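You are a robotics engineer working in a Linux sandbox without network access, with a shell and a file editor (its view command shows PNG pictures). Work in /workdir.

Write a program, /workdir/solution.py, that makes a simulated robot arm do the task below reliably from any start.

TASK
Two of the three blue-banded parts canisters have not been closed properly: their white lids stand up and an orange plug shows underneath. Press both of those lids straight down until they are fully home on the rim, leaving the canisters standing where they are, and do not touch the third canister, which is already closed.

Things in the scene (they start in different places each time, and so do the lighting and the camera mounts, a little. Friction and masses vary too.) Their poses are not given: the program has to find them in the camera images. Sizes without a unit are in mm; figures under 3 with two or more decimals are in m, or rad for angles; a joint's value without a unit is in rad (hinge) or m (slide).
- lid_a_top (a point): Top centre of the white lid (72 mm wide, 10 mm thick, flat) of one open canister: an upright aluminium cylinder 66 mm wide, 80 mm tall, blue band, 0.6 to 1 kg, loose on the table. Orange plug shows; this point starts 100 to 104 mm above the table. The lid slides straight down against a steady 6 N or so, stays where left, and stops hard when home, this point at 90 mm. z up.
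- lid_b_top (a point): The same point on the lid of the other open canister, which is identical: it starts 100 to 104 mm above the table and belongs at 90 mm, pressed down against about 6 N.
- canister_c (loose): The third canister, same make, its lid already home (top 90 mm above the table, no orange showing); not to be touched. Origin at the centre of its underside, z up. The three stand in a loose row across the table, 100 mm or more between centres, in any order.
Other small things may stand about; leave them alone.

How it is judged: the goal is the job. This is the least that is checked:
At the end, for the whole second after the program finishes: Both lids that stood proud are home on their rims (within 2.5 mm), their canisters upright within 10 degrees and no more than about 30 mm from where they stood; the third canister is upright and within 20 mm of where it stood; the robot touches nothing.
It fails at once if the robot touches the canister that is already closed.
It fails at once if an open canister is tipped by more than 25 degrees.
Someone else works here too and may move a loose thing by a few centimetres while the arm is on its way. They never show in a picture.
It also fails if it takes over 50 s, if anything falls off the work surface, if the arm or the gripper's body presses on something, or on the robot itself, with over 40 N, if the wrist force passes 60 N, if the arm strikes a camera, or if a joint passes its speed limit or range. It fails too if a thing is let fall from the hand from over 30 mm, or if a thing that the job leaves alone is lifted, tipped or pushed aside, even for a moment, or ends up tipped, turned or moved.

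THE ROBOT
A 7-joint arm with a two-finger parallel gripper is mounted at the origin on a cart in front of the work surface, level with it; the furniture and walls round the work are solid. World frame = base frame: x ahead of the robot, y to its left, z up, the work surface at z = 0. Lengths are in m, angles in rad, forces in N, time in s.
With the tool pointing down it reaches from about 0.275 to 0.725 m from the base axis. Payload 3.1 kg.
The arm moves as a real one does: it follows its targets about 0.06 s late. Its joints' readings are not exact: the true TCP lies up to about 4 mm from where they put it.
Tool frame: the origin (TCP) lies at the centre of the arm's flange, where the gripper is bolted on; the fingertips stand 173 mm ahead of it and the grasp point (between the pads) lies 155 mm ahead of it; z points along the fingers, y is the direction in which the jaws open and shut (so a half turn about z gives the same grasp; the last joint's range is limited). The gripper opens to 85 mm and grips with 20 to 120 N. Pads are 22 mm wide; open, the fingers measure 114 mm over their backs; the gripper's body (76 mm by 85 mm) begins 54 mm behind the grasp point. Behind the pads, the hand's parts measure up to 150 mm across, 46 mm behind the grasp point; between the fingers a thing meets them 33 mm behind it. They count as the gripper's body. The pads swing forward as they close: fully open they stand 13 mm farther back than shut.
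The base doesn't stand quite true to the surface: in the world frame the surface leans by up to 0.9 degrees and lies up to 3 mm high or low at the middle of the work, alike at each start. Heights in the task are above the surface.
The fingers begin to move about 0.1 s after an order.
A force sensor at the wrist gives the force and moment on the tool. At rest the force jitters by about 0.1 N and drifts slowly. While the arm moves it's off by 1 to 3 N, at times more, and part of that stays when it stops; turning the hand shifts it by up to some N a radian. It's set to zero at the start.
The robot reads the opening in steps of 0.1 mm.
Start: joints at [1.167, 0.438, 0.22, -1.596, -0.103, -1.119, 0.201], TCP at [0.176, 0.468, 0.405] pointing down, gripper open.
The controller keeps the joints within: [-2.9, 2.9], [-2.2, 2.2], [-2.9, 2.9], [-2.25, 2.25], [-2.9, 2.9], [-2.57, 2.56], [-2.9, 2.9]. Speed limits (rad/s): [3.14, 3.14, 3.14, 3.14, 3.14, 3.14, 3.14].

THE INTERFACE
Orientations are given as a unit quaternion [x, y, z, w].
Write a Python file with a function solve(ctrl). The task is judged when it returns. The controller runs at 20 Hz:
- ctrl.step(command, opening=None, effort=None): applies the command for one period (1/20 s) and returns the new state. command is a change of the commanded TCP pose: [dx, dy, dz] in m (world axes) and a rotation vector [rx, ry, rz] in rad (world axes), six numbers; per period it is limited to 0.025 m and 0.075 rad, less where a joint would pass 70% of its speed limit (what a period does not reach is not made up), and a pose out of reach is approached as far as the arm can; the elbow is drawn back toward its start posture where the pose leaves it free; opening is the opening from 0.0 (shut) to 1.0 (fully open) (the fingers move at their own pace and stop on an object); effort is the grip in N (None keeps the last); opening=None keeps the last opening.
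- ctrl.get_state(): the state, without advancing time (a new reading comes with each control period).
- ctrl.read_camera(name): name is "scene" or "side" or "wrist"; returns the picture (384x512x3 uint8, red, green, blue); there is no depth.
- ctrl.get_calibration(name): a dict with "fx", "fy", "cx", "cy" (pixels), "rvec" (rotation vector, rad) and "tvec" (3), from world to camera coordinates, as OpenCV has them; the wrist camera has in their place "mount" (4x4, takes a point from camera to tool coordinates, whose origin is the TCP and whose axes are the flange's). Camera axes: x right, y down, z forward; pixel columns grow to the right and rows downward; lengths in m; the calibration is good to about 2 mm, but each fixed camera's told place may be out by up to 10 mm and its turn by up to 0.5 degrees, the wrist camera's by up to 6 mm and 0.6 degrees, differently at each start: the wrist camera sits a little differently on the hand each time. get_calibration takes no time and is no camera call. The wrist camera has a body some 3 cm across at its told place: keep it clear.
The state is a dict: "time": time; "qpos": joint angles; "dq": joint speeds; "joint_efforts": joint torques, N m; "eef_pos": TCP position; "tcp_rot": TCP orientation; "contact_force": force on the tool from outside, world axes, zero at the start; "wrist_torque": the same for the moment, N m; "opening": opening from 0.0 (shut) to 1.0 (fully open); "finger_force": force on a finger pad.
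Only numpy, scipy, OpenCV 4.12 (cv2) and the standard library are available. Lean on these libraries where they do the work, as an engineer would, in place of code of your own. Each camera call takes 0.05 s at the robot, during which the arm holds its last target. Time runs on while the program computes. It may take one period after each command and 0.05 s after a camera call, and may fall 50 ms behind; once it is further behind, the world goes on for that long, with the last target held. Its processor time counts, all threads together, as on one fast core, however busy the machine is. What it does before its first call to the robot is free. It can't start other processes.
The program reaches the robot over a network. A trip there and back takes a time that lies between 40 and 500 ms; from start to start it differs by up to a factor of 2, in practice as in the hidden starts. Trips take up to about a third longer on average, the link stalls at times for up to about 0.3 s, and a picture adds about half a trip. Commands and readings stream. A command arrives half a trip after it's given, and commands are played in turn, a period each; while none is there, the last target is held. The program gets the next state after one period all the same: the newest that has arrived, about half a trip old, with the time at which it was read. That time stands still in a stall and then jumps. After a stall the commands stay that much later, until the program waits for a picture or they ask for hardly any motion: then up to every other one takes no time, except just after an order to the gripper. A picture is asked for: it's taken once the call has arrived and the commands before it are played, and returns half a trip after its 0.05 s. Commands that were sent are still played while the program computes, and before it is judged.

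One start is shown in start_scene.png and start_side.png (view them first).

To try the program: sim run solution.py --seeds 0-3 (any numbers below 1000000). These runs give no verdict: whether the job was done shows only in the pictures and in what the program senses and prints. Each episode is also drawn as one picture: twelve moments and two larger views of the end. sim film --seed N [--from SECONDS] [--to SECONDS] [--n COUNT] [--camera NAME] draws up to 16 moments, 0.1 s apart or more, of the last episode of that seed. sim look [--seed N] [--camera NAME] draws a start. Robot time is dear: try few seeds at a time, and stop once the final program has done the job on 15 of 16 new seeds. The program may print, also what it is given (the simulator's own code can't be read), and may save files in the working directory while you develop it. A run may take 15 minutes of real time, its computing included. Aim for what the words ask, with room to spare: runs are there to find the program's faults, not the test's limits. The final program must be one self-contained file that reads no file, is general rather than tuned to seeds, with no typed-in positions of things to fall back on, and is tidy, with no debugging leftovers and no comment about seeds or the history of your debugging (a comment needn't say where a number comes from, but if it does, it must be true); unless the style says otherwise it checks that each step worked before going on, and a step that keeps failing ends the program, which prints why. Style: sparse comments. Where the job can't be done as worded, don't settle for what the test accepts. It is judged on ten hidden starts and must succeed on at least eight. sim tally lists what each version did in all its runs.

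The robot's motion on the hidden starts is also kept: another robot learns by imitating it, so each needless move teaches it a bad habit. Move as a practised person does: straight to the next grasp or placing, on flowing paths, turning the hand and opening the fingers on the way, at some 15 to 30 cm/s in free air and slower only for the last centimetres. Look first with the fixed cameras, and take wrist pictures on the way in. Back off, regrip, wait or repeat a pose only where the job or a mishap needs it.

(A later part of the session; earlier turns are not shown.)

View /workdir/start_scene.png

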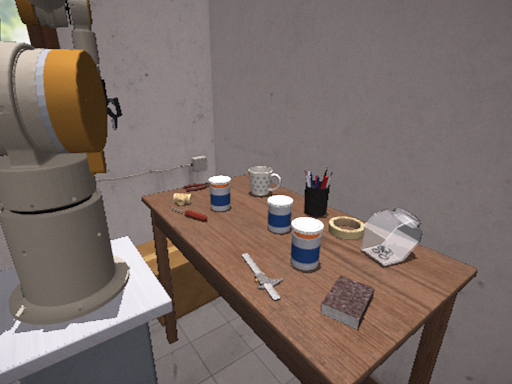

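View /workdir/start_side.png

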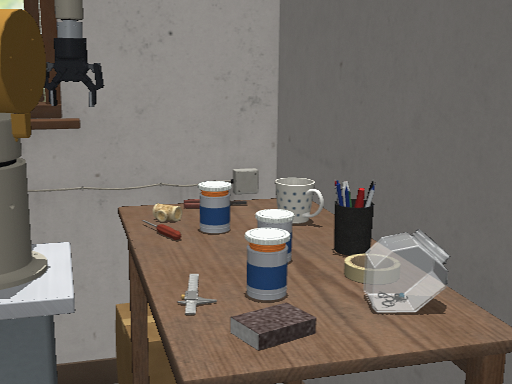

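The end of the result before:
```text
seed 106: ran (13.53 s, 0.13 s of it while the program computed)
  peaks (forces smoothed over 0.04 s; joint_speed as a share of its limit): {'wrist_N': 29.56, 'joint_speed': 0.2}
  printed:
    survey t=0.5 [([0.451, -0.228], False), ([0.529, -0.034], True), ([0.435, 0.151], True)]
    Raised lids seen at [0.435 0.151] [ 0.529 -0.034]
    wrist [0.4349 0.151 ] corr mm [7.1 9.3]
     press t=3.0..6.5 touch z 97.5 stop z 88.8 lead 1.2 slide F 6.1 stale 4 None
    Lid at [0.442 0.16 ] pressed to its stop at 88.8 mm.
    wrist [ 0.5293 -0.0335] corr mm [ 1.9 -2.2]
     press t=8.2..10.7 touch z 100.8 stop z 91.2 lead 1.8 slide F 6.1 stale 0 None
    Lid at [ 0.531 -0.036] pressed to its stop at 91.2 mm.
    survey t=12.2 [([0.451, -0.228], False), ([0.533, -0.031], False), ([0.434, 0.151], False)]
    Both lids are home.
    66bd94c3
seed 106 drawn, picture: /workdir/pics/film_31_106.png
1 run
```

```bash
cd /workdir; sed -n '1,30p;165,400p' solution.py; sim run solution.py --seeds 200-207 | grep -v printed
```

```text
"""Press the two raised canister lids home with the shut fingertips."""
from dataclasses import dataclass

import cv2
import numpy as np
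from scipy.interpolate import BPoly
from scipy.ndimage import map_coordinates, maximum_filter
from scipy.optimize import least_squares, linear_sum_assignment
from scipy.spatial.distance import cdist
from scipy.spatial.transform import Rotation

PERIOD = 0.05
TIP = 0.173
UP = np.array([0.0, 0.0, 1.0])
BODY_R, LID_R, PLUG_R = 0.033, 0.036, 0.030
HOME_Z, RAISED_Z = 0.090, 0.102
HOVER_Z, ENTRY_Z, CLEAR_Z = 0.150, 0.112, 0.175
CRUISE, ACCEL = 0.27, 0.7
SLIDE_SPEED, SEAT_SPEEDS = 0.025, (0.003, 0.0055)
TOUCH_FORCE, HOME_FORCE = 3.5, 12.0
MAX_LEAD, LEAD_TIME = 0.003, 0.25
TRIES, TIME_LIMIT = 4, 42.0

OTHER, BLUE, ORANGE, WHITE, GREY, HIDDEN = range(6)
# Evidence that each of these labels gives for a part of a canister.
AS_BAND = np.array([-1, 1, -1, -1, -1, 0.0])
AS_METAL = np.array([-0.5, -1, -1, 0.2, 0.3, 0])
AS_LID = np.array([-1, -1, -1, 1, 0, 0.0])
AS_PLUG = np.array([0, 0, 1, 0, 0, 0.0])

        around = (np.abs(places - rough) < (0.025, 0.035)).all(1)
        weight, moment, raised = np.eye(2), rough, False
        for score, view, label in zip(scores, views, labels):
            if score[around].max() < 8:
                continue
            fine = places[around][score[around].argmax()] + nearby
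            fit = match(view, label, fine)
            xy = fine[fit >= fit.max() - 1].mean(0)
            trust = sight_weight(view, xy) * min(fit.max() / 45, 1) ** 2
            weight, moment = weight + trust, moment + trust @ xy
            plug_seen = np.count_nonzero(look_up(view, label, xy[None], PLUG) == ORANGE) >= 4
            raised = raised or bool(plug_seen)
            blank_out(view, label, xy, RAISED_Z if plug_seen else HOME_Z)
        found.append(Canister(np.linalg.solve(weight, moment), raised))
    return found


def resurvey(ctrl, canisters):
    """Bring the known canisters up to date with new pictures."""
    seen = survey(ctrl)
    if not seen:
        raise Failure("the fixed cameras no longer show any canister")
    gaps = np.minimum(cdist([c.xy for c in canisters], [c.xy for c in seen]), 0.09)
    for i, j in zip(*linear_sum_assignment(gaps)):
        if gaps[i, j] < 0.09:
            canisters[i].xy = seen[j].xy
            canisters[i].raised |= seen[j].raised


def find_lid(view, expected, tolerance):
    """Centre of the lid at the expected place in a wrist view, or None."""
    h, s, v = cv2.split(cv2.cvtColor(view.image, cv2.COLOR_RGB2HSV))
    paleness = np.where(s < 48, 1, -1).astype(np.float32)
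    wood = (h < 30) & (s > 70)
    dark = ((v < 90) & ~wood).astype(np.uint8)
    fingers = cv2.morphologyEx(dark, cv2.MORPH_CLOSE, np.ones((1, 41), np.uint8))
    paleness[cv2.dilate(fingers, np.ones((5, 5), np.uint8)) > 0] = 0

    # A plan of the plane of the lids, one millimetre to the cell.
    half, lid = 110, LID_R * 1000
    cells = grid(*[np.arange(-half, half + 1)] * 2)
    world = at_height(expected + cells / 1000, RAISED_Z).reshape(2 * half + 1, -1, 3)
    plan = view.sample(paleness, world, 0)
    reach = np.hypot(*np.mgrid[-44:45, -44:45])
    kernel = np.select([reach < lid - 1, reach < lid + 7], [1, -1]).astype(np.float32)
    score = cv2.filter2D(plan, -1, kernel, borderType=cv2.BORDER_CONSTANT)
    peaks = cells[((score == maximum_filter(score, 41)) & (score > 0.35 * np.pi * lid ** 2)).ravel()]
    if not len(peaks):
        return None
    rough = min(peaks, key=np.linalg.norm) + half

    # On the camera's side the canister's wall shows beyond the lid, so that arc is left out.
    toward = view.pos[:2] - expected - (rough - half) / 1000
    rays = circle(120)
    rays = rays[rays @ toward < 0.3 * np.linalg.norm(toward)]
    radii = np.arange(lid - 12, lid + 12, 0.5)
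    spokes = rough + rays[:, None] * radii[:, None]
    profile = map_coordinates(plan, np.moveaxis(spokes, -1, 0), order=1)
    drop = profile[:, :-6] - profile[:, 6:]
    sharp = drop > 1.8
    edge = np.array([spoke[3:-3][row].mean(0) for spoke, row in zip(spokes, sharp) if row.any()])
    if len(edge) < 15:
        return None
    fit = least_squares(lambda p: np.r_[np.linalg.norm(edge - p[:2], axis=1) - p[2], p[2] - lid],
                        np.r_[rough, lid], loss="cauchy", f_scale=0.7)
    if abs(fit.x[2] - lid) > 4 or np.median(np.abs(fit.fun)) > 1:
        return None
    centre = expected + (fit.x[:2] - half) / 1000
    return centre if np.linalg.norm(centre - expected) < tolerance else None


class Arm:
    """Steers the fingertips; the hand keeps its downward pose throughout."""

    def __init__(self, ctrl):
        self.ctrl = ctrl
        self.state = ctrl.get_state()
        self.target = self.tip()
        self.aligned = False
        self.backlog = 0

    def look(self):
        view = wrist_view(self.ctrl)
        self.state, self.backlog = self.ctrl.get_state(), 0
        # The arm starts a little off its target and is only true to it once it has travelled.
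        if not self.aligned:
            self.target, self.aligned = self.tip(), True
        return view

    def tip(self):
        return self.state["eef_pos"] + Rotation.from_quat(self.state["tcp_rot"]).apply(TIP * UP)

    def step_to(self, point):
        state = self.ctrl.step(np.r_[point - self.target, 0, 0, 0], opening=0.0)
        if state["time"] == self.state["time"]:
            self.backlog += 1
        self.state, self.target = state, point

    def glide(self, *points, cruise=CRUISE, end_speed=0.0):
        """Follow the Bezier curve from the present target over the given control points."""
        curve = BPoly(np.array([self.target, *points])[:, None], [0, 1])(np.linspace(0, 1, 200))
        along = np.r_[0, np.cumsum(np.linalg.norm(np.diff(curve, axis=0), axis=1))]
        braking = np.sqrt(end_speed ** 2 + 1.4 * ACCEL * (along[-1] - along))
        speed = np.minimum(np.minimum(np.sqrt(2 * ACCEL * along), braking), cruise)
        times = np.r_[0, np.cumsum(2 * np.diff(along) / np.maximum(speed[1:] + speed[:-1], 1e-6))]
        for t in np.linspace(0, times[-1], int(np.ceil(times[-1] / PERIOD)) + 1)[1:]:
            self.step_to(np.array([np.interp(t, times, axis) for axis in curve.T]))

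    def hover_over(self, xy):
        goal = np.r_[xy, HOVER_Z]
        span = np.linalg.norm(goal[:2] - self.target[:2])
        rise = UP * max(HOVER_Z - self.target[2], 0)
        self.glide(self.target + 0.7 * rise, self.target + 1.3 * rise,
                   goal + UP * min(0.1 * span, 0.03), goal)

    def lift(self):
        self.glide(np.r_[self.target[:2], CLEAR_Z])

    def press(self, xy):
        """Come down on the lid and push it to its stop; returns what went wrong, or None."""
        rest_force = self.state["contact_force"][2]
        entry = np.r_[xy, ENTRY_Z]
        self.glide(entry + UP * 0.7 * (self.target[2] - ENTRY_Z), entry,
                   cruise=0.12, end_speed=SLIDE_SPEED)
        free_to, touched = HOME_Z + 0.005, False
        while self.target[2] > HOME_Z - 0.014 and self.state["time"] < TIME_LIMIT + 4:
            # A stall leaves commands queued; waiting for a picture lets them play out.
            if self.backlog > 1 and self.target[2] < free_to + MAX_LEAD:
                self.look()
            z, force = self.tip()[2], self.state["contact_force"][2] - rest_force
            if force > HOME_FORCE:
                return None if abs(z - HOME_Z) < 0.008 else f"the lid stopped at {z * 1000:.0f} mm"
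            if force > TOUCH_FORCE and not touched and z < ENTRY_Z:
                touched, free_to = True, max(free_to, z - 0.009)
            # The stop is stiff and readings are late: near it, the target may only lead a little.
            seating = np.clip((self.target[2] - z + MAX_LEAD) / LEAD_TIME, *SEAT_SPEEDS)
            speed = np.clip((self.target[2] - free_to) / LEAD_TIME, seating, SLIDE_SPEED)
            self.step_to(self.target - UP * speed * PERIOD)
        return "the fingertips met no stop"


def lid_tolerance(canister, canisters):
    """How far from its expected place a lid may be without risk of being a neighbour's."""
    gap = min(np.linalg.norm(c.xy - canister.xy) for c in canisters if c is not canister)
    return np.clip(gap - 0.100, 0.035 if canister.tries == 1 else 0.050, 0.060)


def close_lid(arm, canister, canisters):
    """One try at a lid; returns what went wrong, or None."""
    arm.hover_over(canister.xy)
    view = arm.look()
    if np.linalg.norm(arm.tip() - np.r_[canister.xy, HOVER_Z]) > 0.02:
        return "the arm did not arrive above the lid"
    if arm.state["opening"] > 0.1:
        return "the fingers did not shut"
    centre = find_lid(view, canister.xy, lid_tolerance(canister, canisters))
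    if centre is None:
        return "the lid is not where the fixed cameras saw it"
    canister.xy = centre
    trouble = arm.press(centre)
    if trouble:
        arm.lift()
    else:
        print(f"Lid at {centre.round(3)} pressed to its stop at {arm.tip()[2] * 1000:.1f} mm.")
    return trouble


def close_lids(ctrl, arm):
    for _ in range(TRIES):
        canisters = survey(ctrl)
        jobs = [c for c in canisters if c.raised]
        if len(jobs) == 2:
            break
    else:
        raise Failure(f"{len(jobs)} raised lids seen instead of two")
    print("Raised lids seen at", *(c.xy.round(3) for c in jobs))

    while waiting := [c for c in jobs if c.raised]:
        canister = min(waiting, key=lambda c: np.linalg.norm(c.xy - arm.target[:2]))
        if arm.state["time"] > TIME_LIMIT:
            raise Failure("out of time")
        if canister.tries == TRIES:
            raise Failure(f"a lid still stands up after {TRIES} tries")
        canister.tries += 1
        trouble = close_lid(arm, canister, canisters)
        if trouble:
            print("Looking again:", trouble)
            resurvey(ctrl, canisters)
            continue
        canister.raised = False
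        if not any(c.raised for c in jobs):
            arm.lift()
            resurvey(ctrl, canisters)


def solve(ctrl):
    arm = Arm(ctrl)
    try:
        close_lids(ctrl, arm)
        print("Both lids are home.")
    except Failure as failure:
        if arm.target[2] < ENTRY_Z:
            arm.lift()
        print("Stopped:", failure)
seed 200: ran (12.77 s, 0.06 s of it while the program computed)
  peaks (forces smoothed over 0.04 s; joint_speed as a share of its limit): {'wrist_N': 22.2, 'joint_speed': 0.19}
    Raised lids seen at [ 0.531 -0.171] [0.493 0.191]
    Lid at [0.494 0.193] pressed to its stop at 88.8 mm.
    Lid at [ 0.528 -0.177] pressed to its stop at 92.6 mm.
    Both lids are home.
seed 201: ran (13.57 s)
  peaks (forces smoothed over 0.04 s; joint_speed as a share of its limit): {'wrist_N': 28.09, 'joint_speed': 0.19}
    Raised lids seen at [0.474 0.224] [ 0.496 -0.047]
    Lid at [0.468 0.224] pressed to its stop at 88.3 mm.
    Lid at [ 0.49  -0.052] pressed to its stop at 91.1 mm.
    Both lids are home.
seed 202: ran (13.36 s, 0.17 s of it while the program computed)
  peaks (forces smoothed over 0.04 s; joint_speed as a share of its limit): {'wrist_N': 33.16, 'joint_speed': 0.23}
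    Raised lids seen at [ 0.449 -0.234] [ 0.468 -0.014]
    Lid at [ 0.472 -0.01 ] pressed to its stop at 90.6 mm.
    Lid at [ 0.449 -0.241] pressed to its stop at 92.9 mm.
    Both lids are home.
seed 203: ran (13.75 s)
  peaks (forces smoothed over 0.04 s; joint_speed as a share of its limit): {'wrist_N': 29.3, 'joint_speed': 0.19}
    Raised lids seen at [ 0.494 -0.202] [0.468 0.198]
    Lid at [0.465 0.205] pressed to its stop at 88.5 mm.
    Lid at [ 0.491 -0.2  ] pressed to its stop at 92.7 mm.
    Both lids are home.
seed 204: ran (13.37 s)
  peaks (forces smoothed over 0.04 s; joint_speed as a share of its limit): {'wrist_N': 25.06, 'joint_speed': 0.18}
    Raised lids seen at [ 0.489 -0.225] [0.478 0.233]
    Lid at [0.478 0.252] pressed to its stop at 88.2 mm.
    Lid at [ 0.489 -0.217] pressed to its stop at 92.8 mm.
    Both lids are home.
seed 205: ran (13.46 s, 0.13 s of it while the program computed)
  peaks (forces smoothed over 0.04 s; joint_speed as a share of its limit): {'wrist_N': 29.26, 'joint_speed': 0.18}
    Raised lids seen at [ 0.474 -0.044] [0.511 0.273]
    Lid at [0.515 0.276] pressed to its stop at 88.2 mm.
    Lid at [ 0.472 -0.046] pressed to its stop at 90.9 mm.
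    Both lids are home.
seed 206: ran (12.81 s, 0.28 s of it while the program computed)
  peaks (forces smoothed over 0.04 s; joint_speed as a share of its limit): {'wrist_N': 23.78, 'joint_speed': 0.18}
    Raised lids seen at [0.506 0.001] [0.475 0.229]
    Lid at [0.481 0.245] pressed to its stop at 88.3 mm.
    Lid at [0.508 0.006] pressed to its stop at 90.6 mm.
    Both lids are home.
seed 207: ran (13.7 s, 0.14 s of it while the program computed)
  peaks (forces smoothed over 0.04 s; joint_speed as a share of its limit): {'wrist_N': 25.85, 'joint_speed': 0.19}
    Raised lids seen at [ 0.516 -0.191] [0.482 0.187]
    Lid at [0.49  0.217] pressed to its stop at 88.5 mm.
    Lid at [ 0.521 -0.178] pressed to its stop at 92.6 mm.
    Both lids are home.
seed 200 drawn, picture: /workdir/pics/film_39_200.png
seed 201 drawn, picture: /workdir/pics/film_39_201.png
seed 202 drawn, picture: /workdir/pics/film_39_202.png
seed 203 drawn, picture: /workdir/pics/film_39_203.png
seed 204 drawn, picture: /workdir/pics/film_39_204.png
seed 205 drawn, picture: /workdir/pics/film_39_205.png
seed 206 drawn, picture: /workdir/pics/film_39_206.png
seed 207 drawn, picture: /workdir/pics/film_39_207.png
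8 run
```

```bash
cd /workdir; sim run solution.py --seeds 208-215 | grep -v -e printed -e drawn; sim tally; python3 -c "
import cv2,numpy as np,glob
I=[]
for s in range(200,216):
    f=cv2.imread(glob.glob(f'pics/film_*_{s}.png')[0])
    a=cv2.resize(f[75:175,90:240],(300,200),interpolation=cv2.INTER_CUBIC);b=cv2.resize(f[525:625,990:1140],(300,200),interpolation=cv2.INTER_CUBIC)
    c=f[820:1050,780:1080]
    t=cv2.convertScaleAbs(np.hstack([np.vstack([a,b]),cv2.resize(c[:,20:240],(340,400))]),alpha=1.5);cv2.putText(t,str(s),(5,20),0,.7,(0,255,255),2);I.append(t)
cv2.imwrite('m.png',np.vstack([np.hstack(I[k:k+4]) for k in range(0,16,4)]))"
```

View /workdir/m.png

```text
seed 208: ran (13.39 s)
  peaks (forces smoothed over 0.04 s; joint_speed as a share of its limit): {'wrist_N': 27.67, 'joint_speed': 0.18}
    Raised lids seen at [0.515 0.025] [0.539 0.258]
    Lid at [0.532 0.255] pressed to its stop at 88.4 mm.
    Lid at [0.504 0.019] pressed to its stop at 90.5 mm.
    Both lids are home.
seed 209: ran (13.41 s)
  peaks (forces smoothed over 0.04 s; joint_speed as a share of its limit): {'wrist_N': 31.36, 'joint_speed': 0.2}
    Raised lids seen at [ 0.491 -0.181] [0.528 0.04 ]
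    Lid at [0.522 0.028] pressed to its stop at 90.5 mm.
    Lid at [ 0.483 -0.194] pressed to its stop at 92.6 mm.
    Both lids are home.
seed 210: ran (13.08 s)
  peaks (forces smoothed over 0.04 s; joint_speed as a share of its limit): {'wrist_N': 27.84, 'joint_speed': 0.21}
    Raised lids seen at [ 0.457 -0.22 ] [ 0.532 -0.032]
    Lid at [ 0.533 -0.05 ] pressed to its stop at 91.3 mm.
    Lid at [ 0.458 -0.235] pressed to its stop at 92.9 mm.
    Both lids are home.
seed 211: ran (13.49 s, 0.27 s of it while the program computed)
  peaks (forces smoothed over 0.04 s; joint_speed as a share of its limit): {'wrist_N': 27.38, 'joint_speed': 0.19}
    Raised lids seen at [0.527 0.044] [0.485 0.161]
    Lid at [0.497 0.181] pressed to its stop at 88.9 mm.
    Lid at [0.537 0.055] pressed to its stop at 90.3 mm.
    Both lids are home.
seed 212: ran (13.66 s, 0.15 s of it while the program computed)
  peaks (forces smoothed over 0.04 s; joint_speed as a share of its limit): {'wrist_N': 32.66, 'joint_speed': 0.22}
    Raised lids seen at [0.463 0.016] [ 0.481 -0.207]
    Lid at [0.463 0.023] pressed to its stop at 90.2 mm.
    Lid at [ 0.479 -0.209] pressed to its stop at 92.7 mm.
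    Both lids are home.
seed 213: ran (13.87 s, 0.14 s of it while the program computed)
  peaks (forces smoothed over 0.04 s; joint_speed as a share of its limit): {'wrist_N': 25.45, 'joint_speed': 0.19}
    Raised lids seen at [ 0.48  -0.207] [0.523 0.155]
    Lid at [0.539 0.184] pressed to its stop at 89.1 mm.
    Lid at [ 0.49  -0.199] pressed to its stop at 92.7 mm.
    Both lids are home.
seed 214: ran (14.77 s)
  peaks (forces smoothed over 0.04 s; joint_speed as a share of its limit): {'wrist_N': 29.23, 'joint_speed': 0.19}
    Raised lids seen at [ 0.512 -0.259] [0.502 0.142]
    Looking again: the lid is not where the fixed cameras saw it
    Lid at [0.516 0.176] pressed to its stop at 89.1 mm.
    Lid at [ 0.521 -0.248] pressed to its stop at 93.3 mm.
    Both lids are home.
seed 215: ran (12.37 s)
  peaks (forces smoothed over 0.04 s; joint_speed as a share of its limit): {'wrist_N': 25.35, 'joint_speed': 0.19}
    Raised lids seen at [0.475 0.177] [ 0.505 -0.021]
    Lid at [0.471 0.173] pressed to its stop at 88.9 mm.
    Lid at [ 0.495 -0.023] pressed to its stop at 90.8 mm.
    Both lids are home.
8 run
version 1, probe.py: 1 runs, on seeds 0; peak wrist force 0 N, highest fall 0 mm, largest shift of a thing to be left alone 0 mm
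version 2, probe2.py: 8 runs, on seeds 0-7; peak wrist force 0 N, highest fall 0 mm, largest shift of a thing to be left alone 0 mm
version 3, probe3.py: 1 runs, on seeds 1; peak wrist force 33 N, highest fall 0 mm, largest shift of a thing to be left alone 1 mm
version 4, dev.py: 4 runs, on seeds 0,2-3,5; peak wrist force 31 N, highest fall 0 mm, largest shift of a thing to be left alone 0 mm
version 5, dev2.py: 2 runs, on seeds 6-7; peak wrist force 31 N, highest fall 0 mm, largest shift of a thing to be left alone 0 mm
version 6, solution.py: 8 runs, on seeds 100-107; peak wrist force 41 N, highest fall 0 mm, largest shift of a thing to be left alone 2 mm
version 7, dev.py: 2 runs, on seeds 106-107; peak wrist force 43 N, highest fall 0 mm, largest shift of a thing to be left alone 1 mm
version 8, dev.py: 2 runs, on seeds 106-107; peak wrist force 42 N, highest fall 0 mm, largest shift of a thing to be left alone 2 mm
version 9, dev2.py: 1 runs, on seeds 3; peak wrist force 28 N, highest fall 0 mm, largest shift of a thing to be left alone 0 mm
version 10, dev.py: 1 runs, on seeds 106; peak wrist force 42 N, highest fall 0 mm, largest shift of a thing to be left alone 2 mm
version 11, dev.py: 1 runs, on seeds 106; peak wrist force 30 N, highest fall 0 mm, largest shift of a thing to be left alone 2 mm
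version 12, solution.py as it stands: 16 runs, on seeds 200-215; peak wrist force 33 N, highest fall 0 mm, largest shift of a thing to be left alone 3 mm
```

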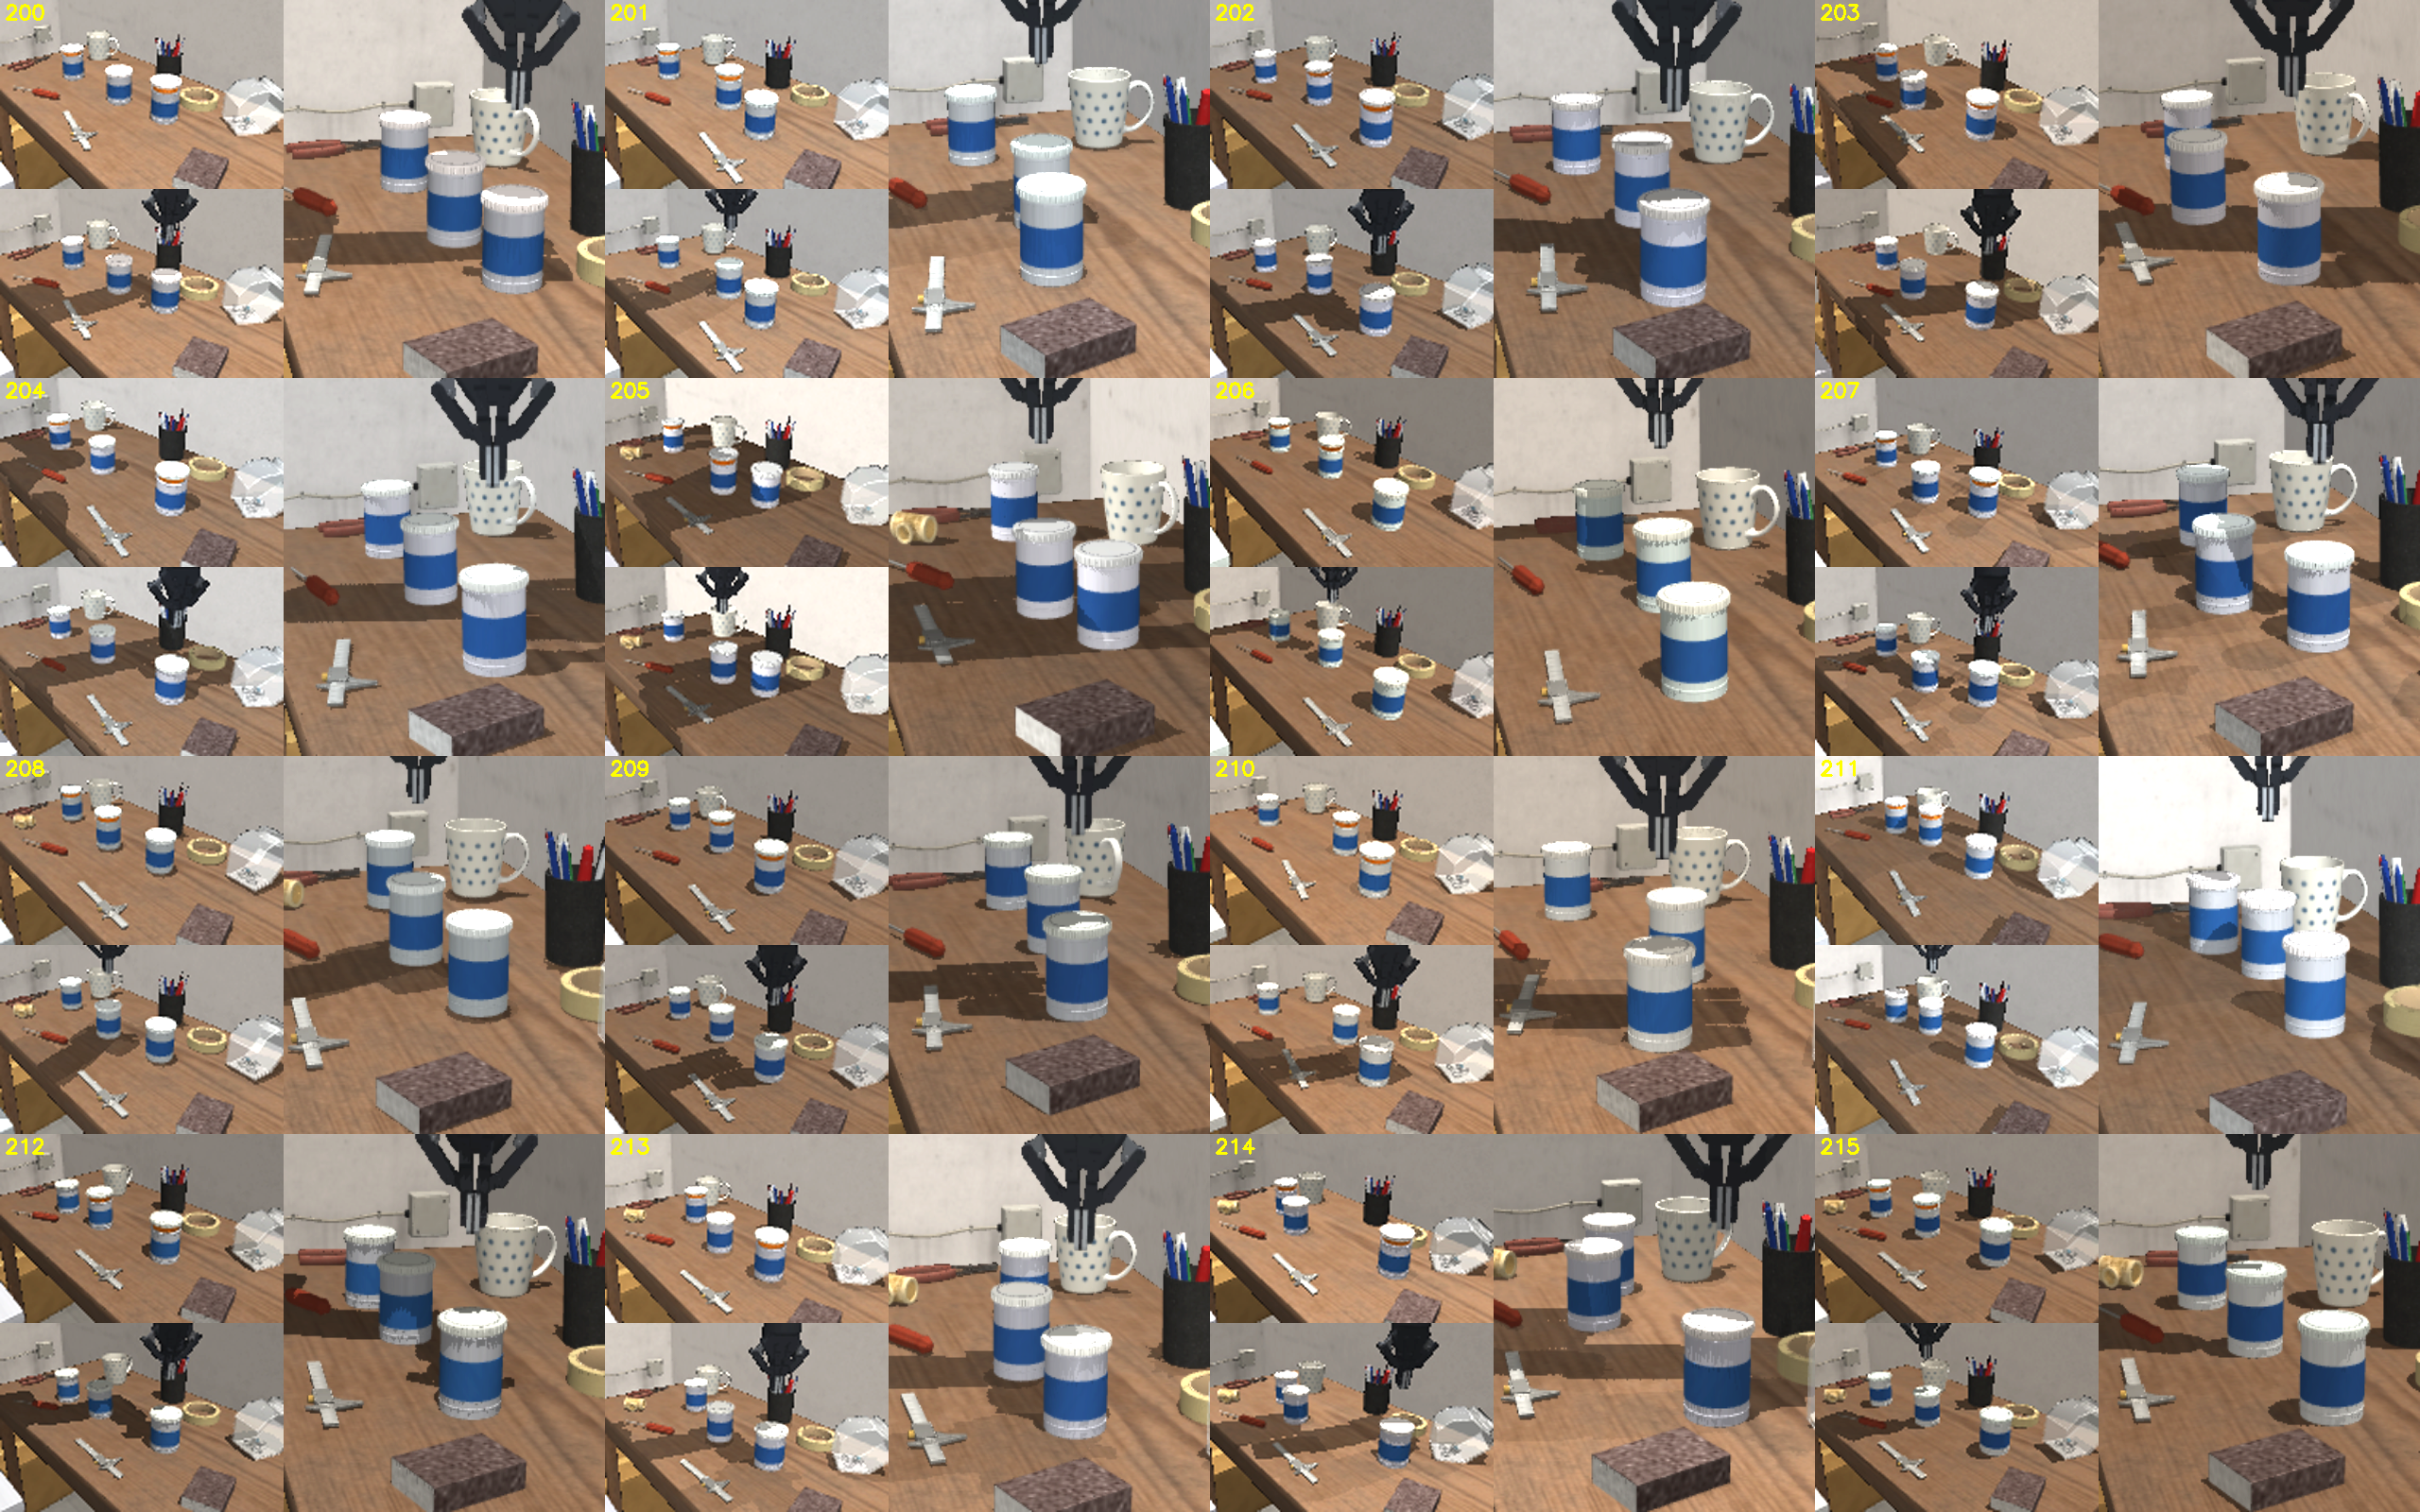

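```bash
cd /workdir; python3 - <<'E'
import pickle,numpy as np,cv2
L,P=pickle.load(open('d/run_66bd94c3.pkl','rb'))
rows=[]
for a,b,(y0,y1,x0,x1) in ((P[0],P[-2],(130,330,130,450)),(P[1],P[-1],(150,350,130,450))):
    A,B=[cv2.GaussianBlur(p[1][y0:y1,x0:x1].astype(np.float32),(0,0),.6) for p in (a,b)]
    B*=np.median(A/(B+1e-3));d=np.clip(128+3*(B-A),0,255)
    rows.append(cv2.resize(np.hstack([A,B.clip(0,255),d]).astype(np.uint8),None,fx=2.6,fy=2.6,interpolation=cv2.INTER_CUBIC))
cv2.imwrite('m.png',np.vstack(rows)[...,::-1])
np.set_printoptions(precision=1,suppress=True,linewidth=150)
F=L[:,7:10];free=L[:,6]>.108
print('max free-air force',np.abs(F[free]).max(0))
k=np.where(L[:,9]>3.5)[0]
for r in L[k[-1]-22:k[-1]+5]: print('%.2f'%r[0],r[1:4]*1e3,r[4:7]*1e3,r[7:10])
E
```

View /workdir/m.png

```text
max free-air force [2.2 2.9 1.7]
9.93 [531.2 -35.7  93.7] [531.3 -38.1  95.1] [0.5 2.9 5.9]
9.98 [531.2 -35.7  93.5] [531.3 -38.2  94.9] [0.3 2.9 6.1]
10.03 [531.2 -35.7  93.2] [531.3 -38.1  94.6] [0.6 2.6 6.1]
10.08 [531.2 -35.7  92.9] [531.3 -38.1  94.3] [0.5 2.5 6. ]
10.13 [531.2 -35.7  92.6] [531.3 -38.1  94. ] [0.5 2.6 6. ]
10.18 [531.2 -35.7  92.4] [531.3 -38.1  93.7] [0.6 2.7 6.1]
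10.23 [531.2 -35.7  92.1] [531.3 -38.2  93.5] [0.6 2.8 6.1]
10.28 [531.2 -35.7  91.8] [531.3 -38.1  93.2] [0.6 2.7 5.9]
10.33 [531.2 -35.7  91.5] [531.3 -38.2  92.9] [0.4 2.5 6.1]
10.38 [531.2 -35.7  91.3] [531.3 -38.2  92.6] [0.5 2.4 6.1]
10.43 [531.2 -35.7  91. ] [531.3 -38.2  92.4] [0.6 2.4 6. ]
10.48 [531.2 -35.7  90.7] [531.3 -38.2  92.1] [0.5 2.7 6.3]
10.53 [531.2 -35.7  90.4] [531.3 -38.2  91.8] [0.5 2.5 6.1]
10.58 [531.2 -35.7  90.2] [531.3 -38.2  91.5] [0.4 2.5 6. ]
10.63 [531.2 -35.7  89.9] [531.3 -38.2  91.3] [0.4 2.6 6.5]
10.68 [531.2 -35.7  89.6] [531.3 -38.2  91.2] [-0.7  3.4 11.2]
10.73 [531.2 -35.7  89.3] [531.3 -38.2  91.2] [-1.4  3.7 15. ]
10.78 [531.2 -35.7  90.2] [531.4 -38.2  91.1] [-1.9  4.2 17.1]
10.83 [531.2 -35.7  92.6] [531.4 -38.2  91.1] [-2.9  4.5 20.2]
10.88 [531.2 -35.7  96.7] [531.4 -38.2  91.1] [-3.8  5.1 23.2]
10.93 [531.2 -35.7 102.3] [531.4 -38.2  91.1] [-4.4  5.2 25.6]
10.98 [531.2 -35.7 109.7] [531.4 -38.2  91.1] [-4.6  4.8 25.9]
11.03 [531.2 -35.7 118.6] [531.4 -38.2  91.1] [-4.   3.9 24.5]
11.08 [531.2 -35.7 128.9] [530.5 -38.1  91.5] [ 3.2 -0.7  0.4]
11.13 [531.2 -35.7 138.6] [526.3 -38.8  93.8] [-2.   0.1 -1.5]
11.18 [531.2 -35.7 147.1] [525.2 -39.6 100.3] [-0.1  0.1 -0.9]
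11.23 [531.2 -35.7 154.5] [526.  -39.7 109.4] [ 1.2  0.4 -0.5]
```

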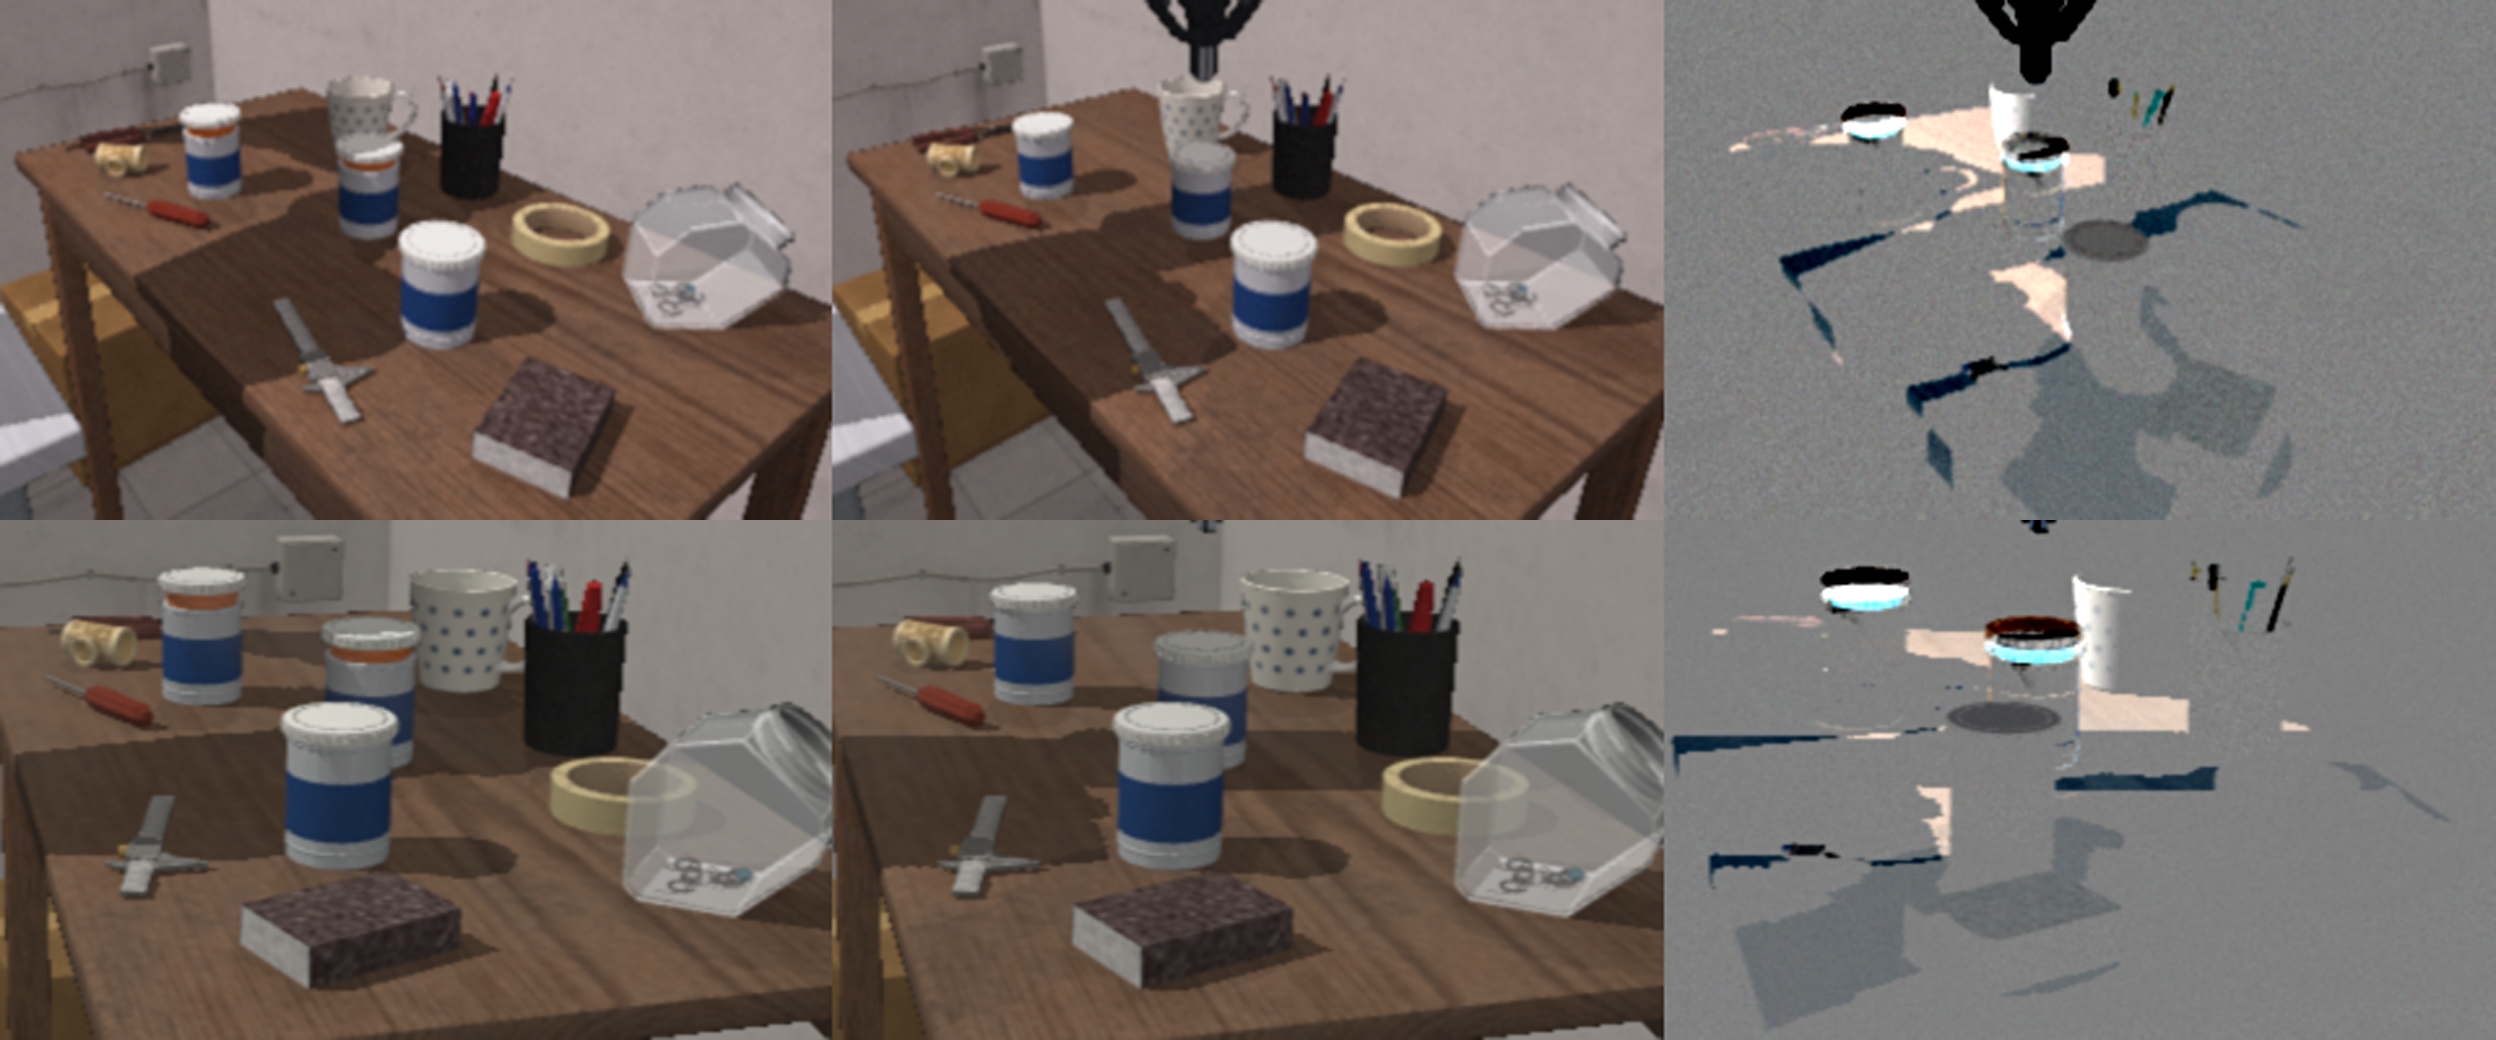

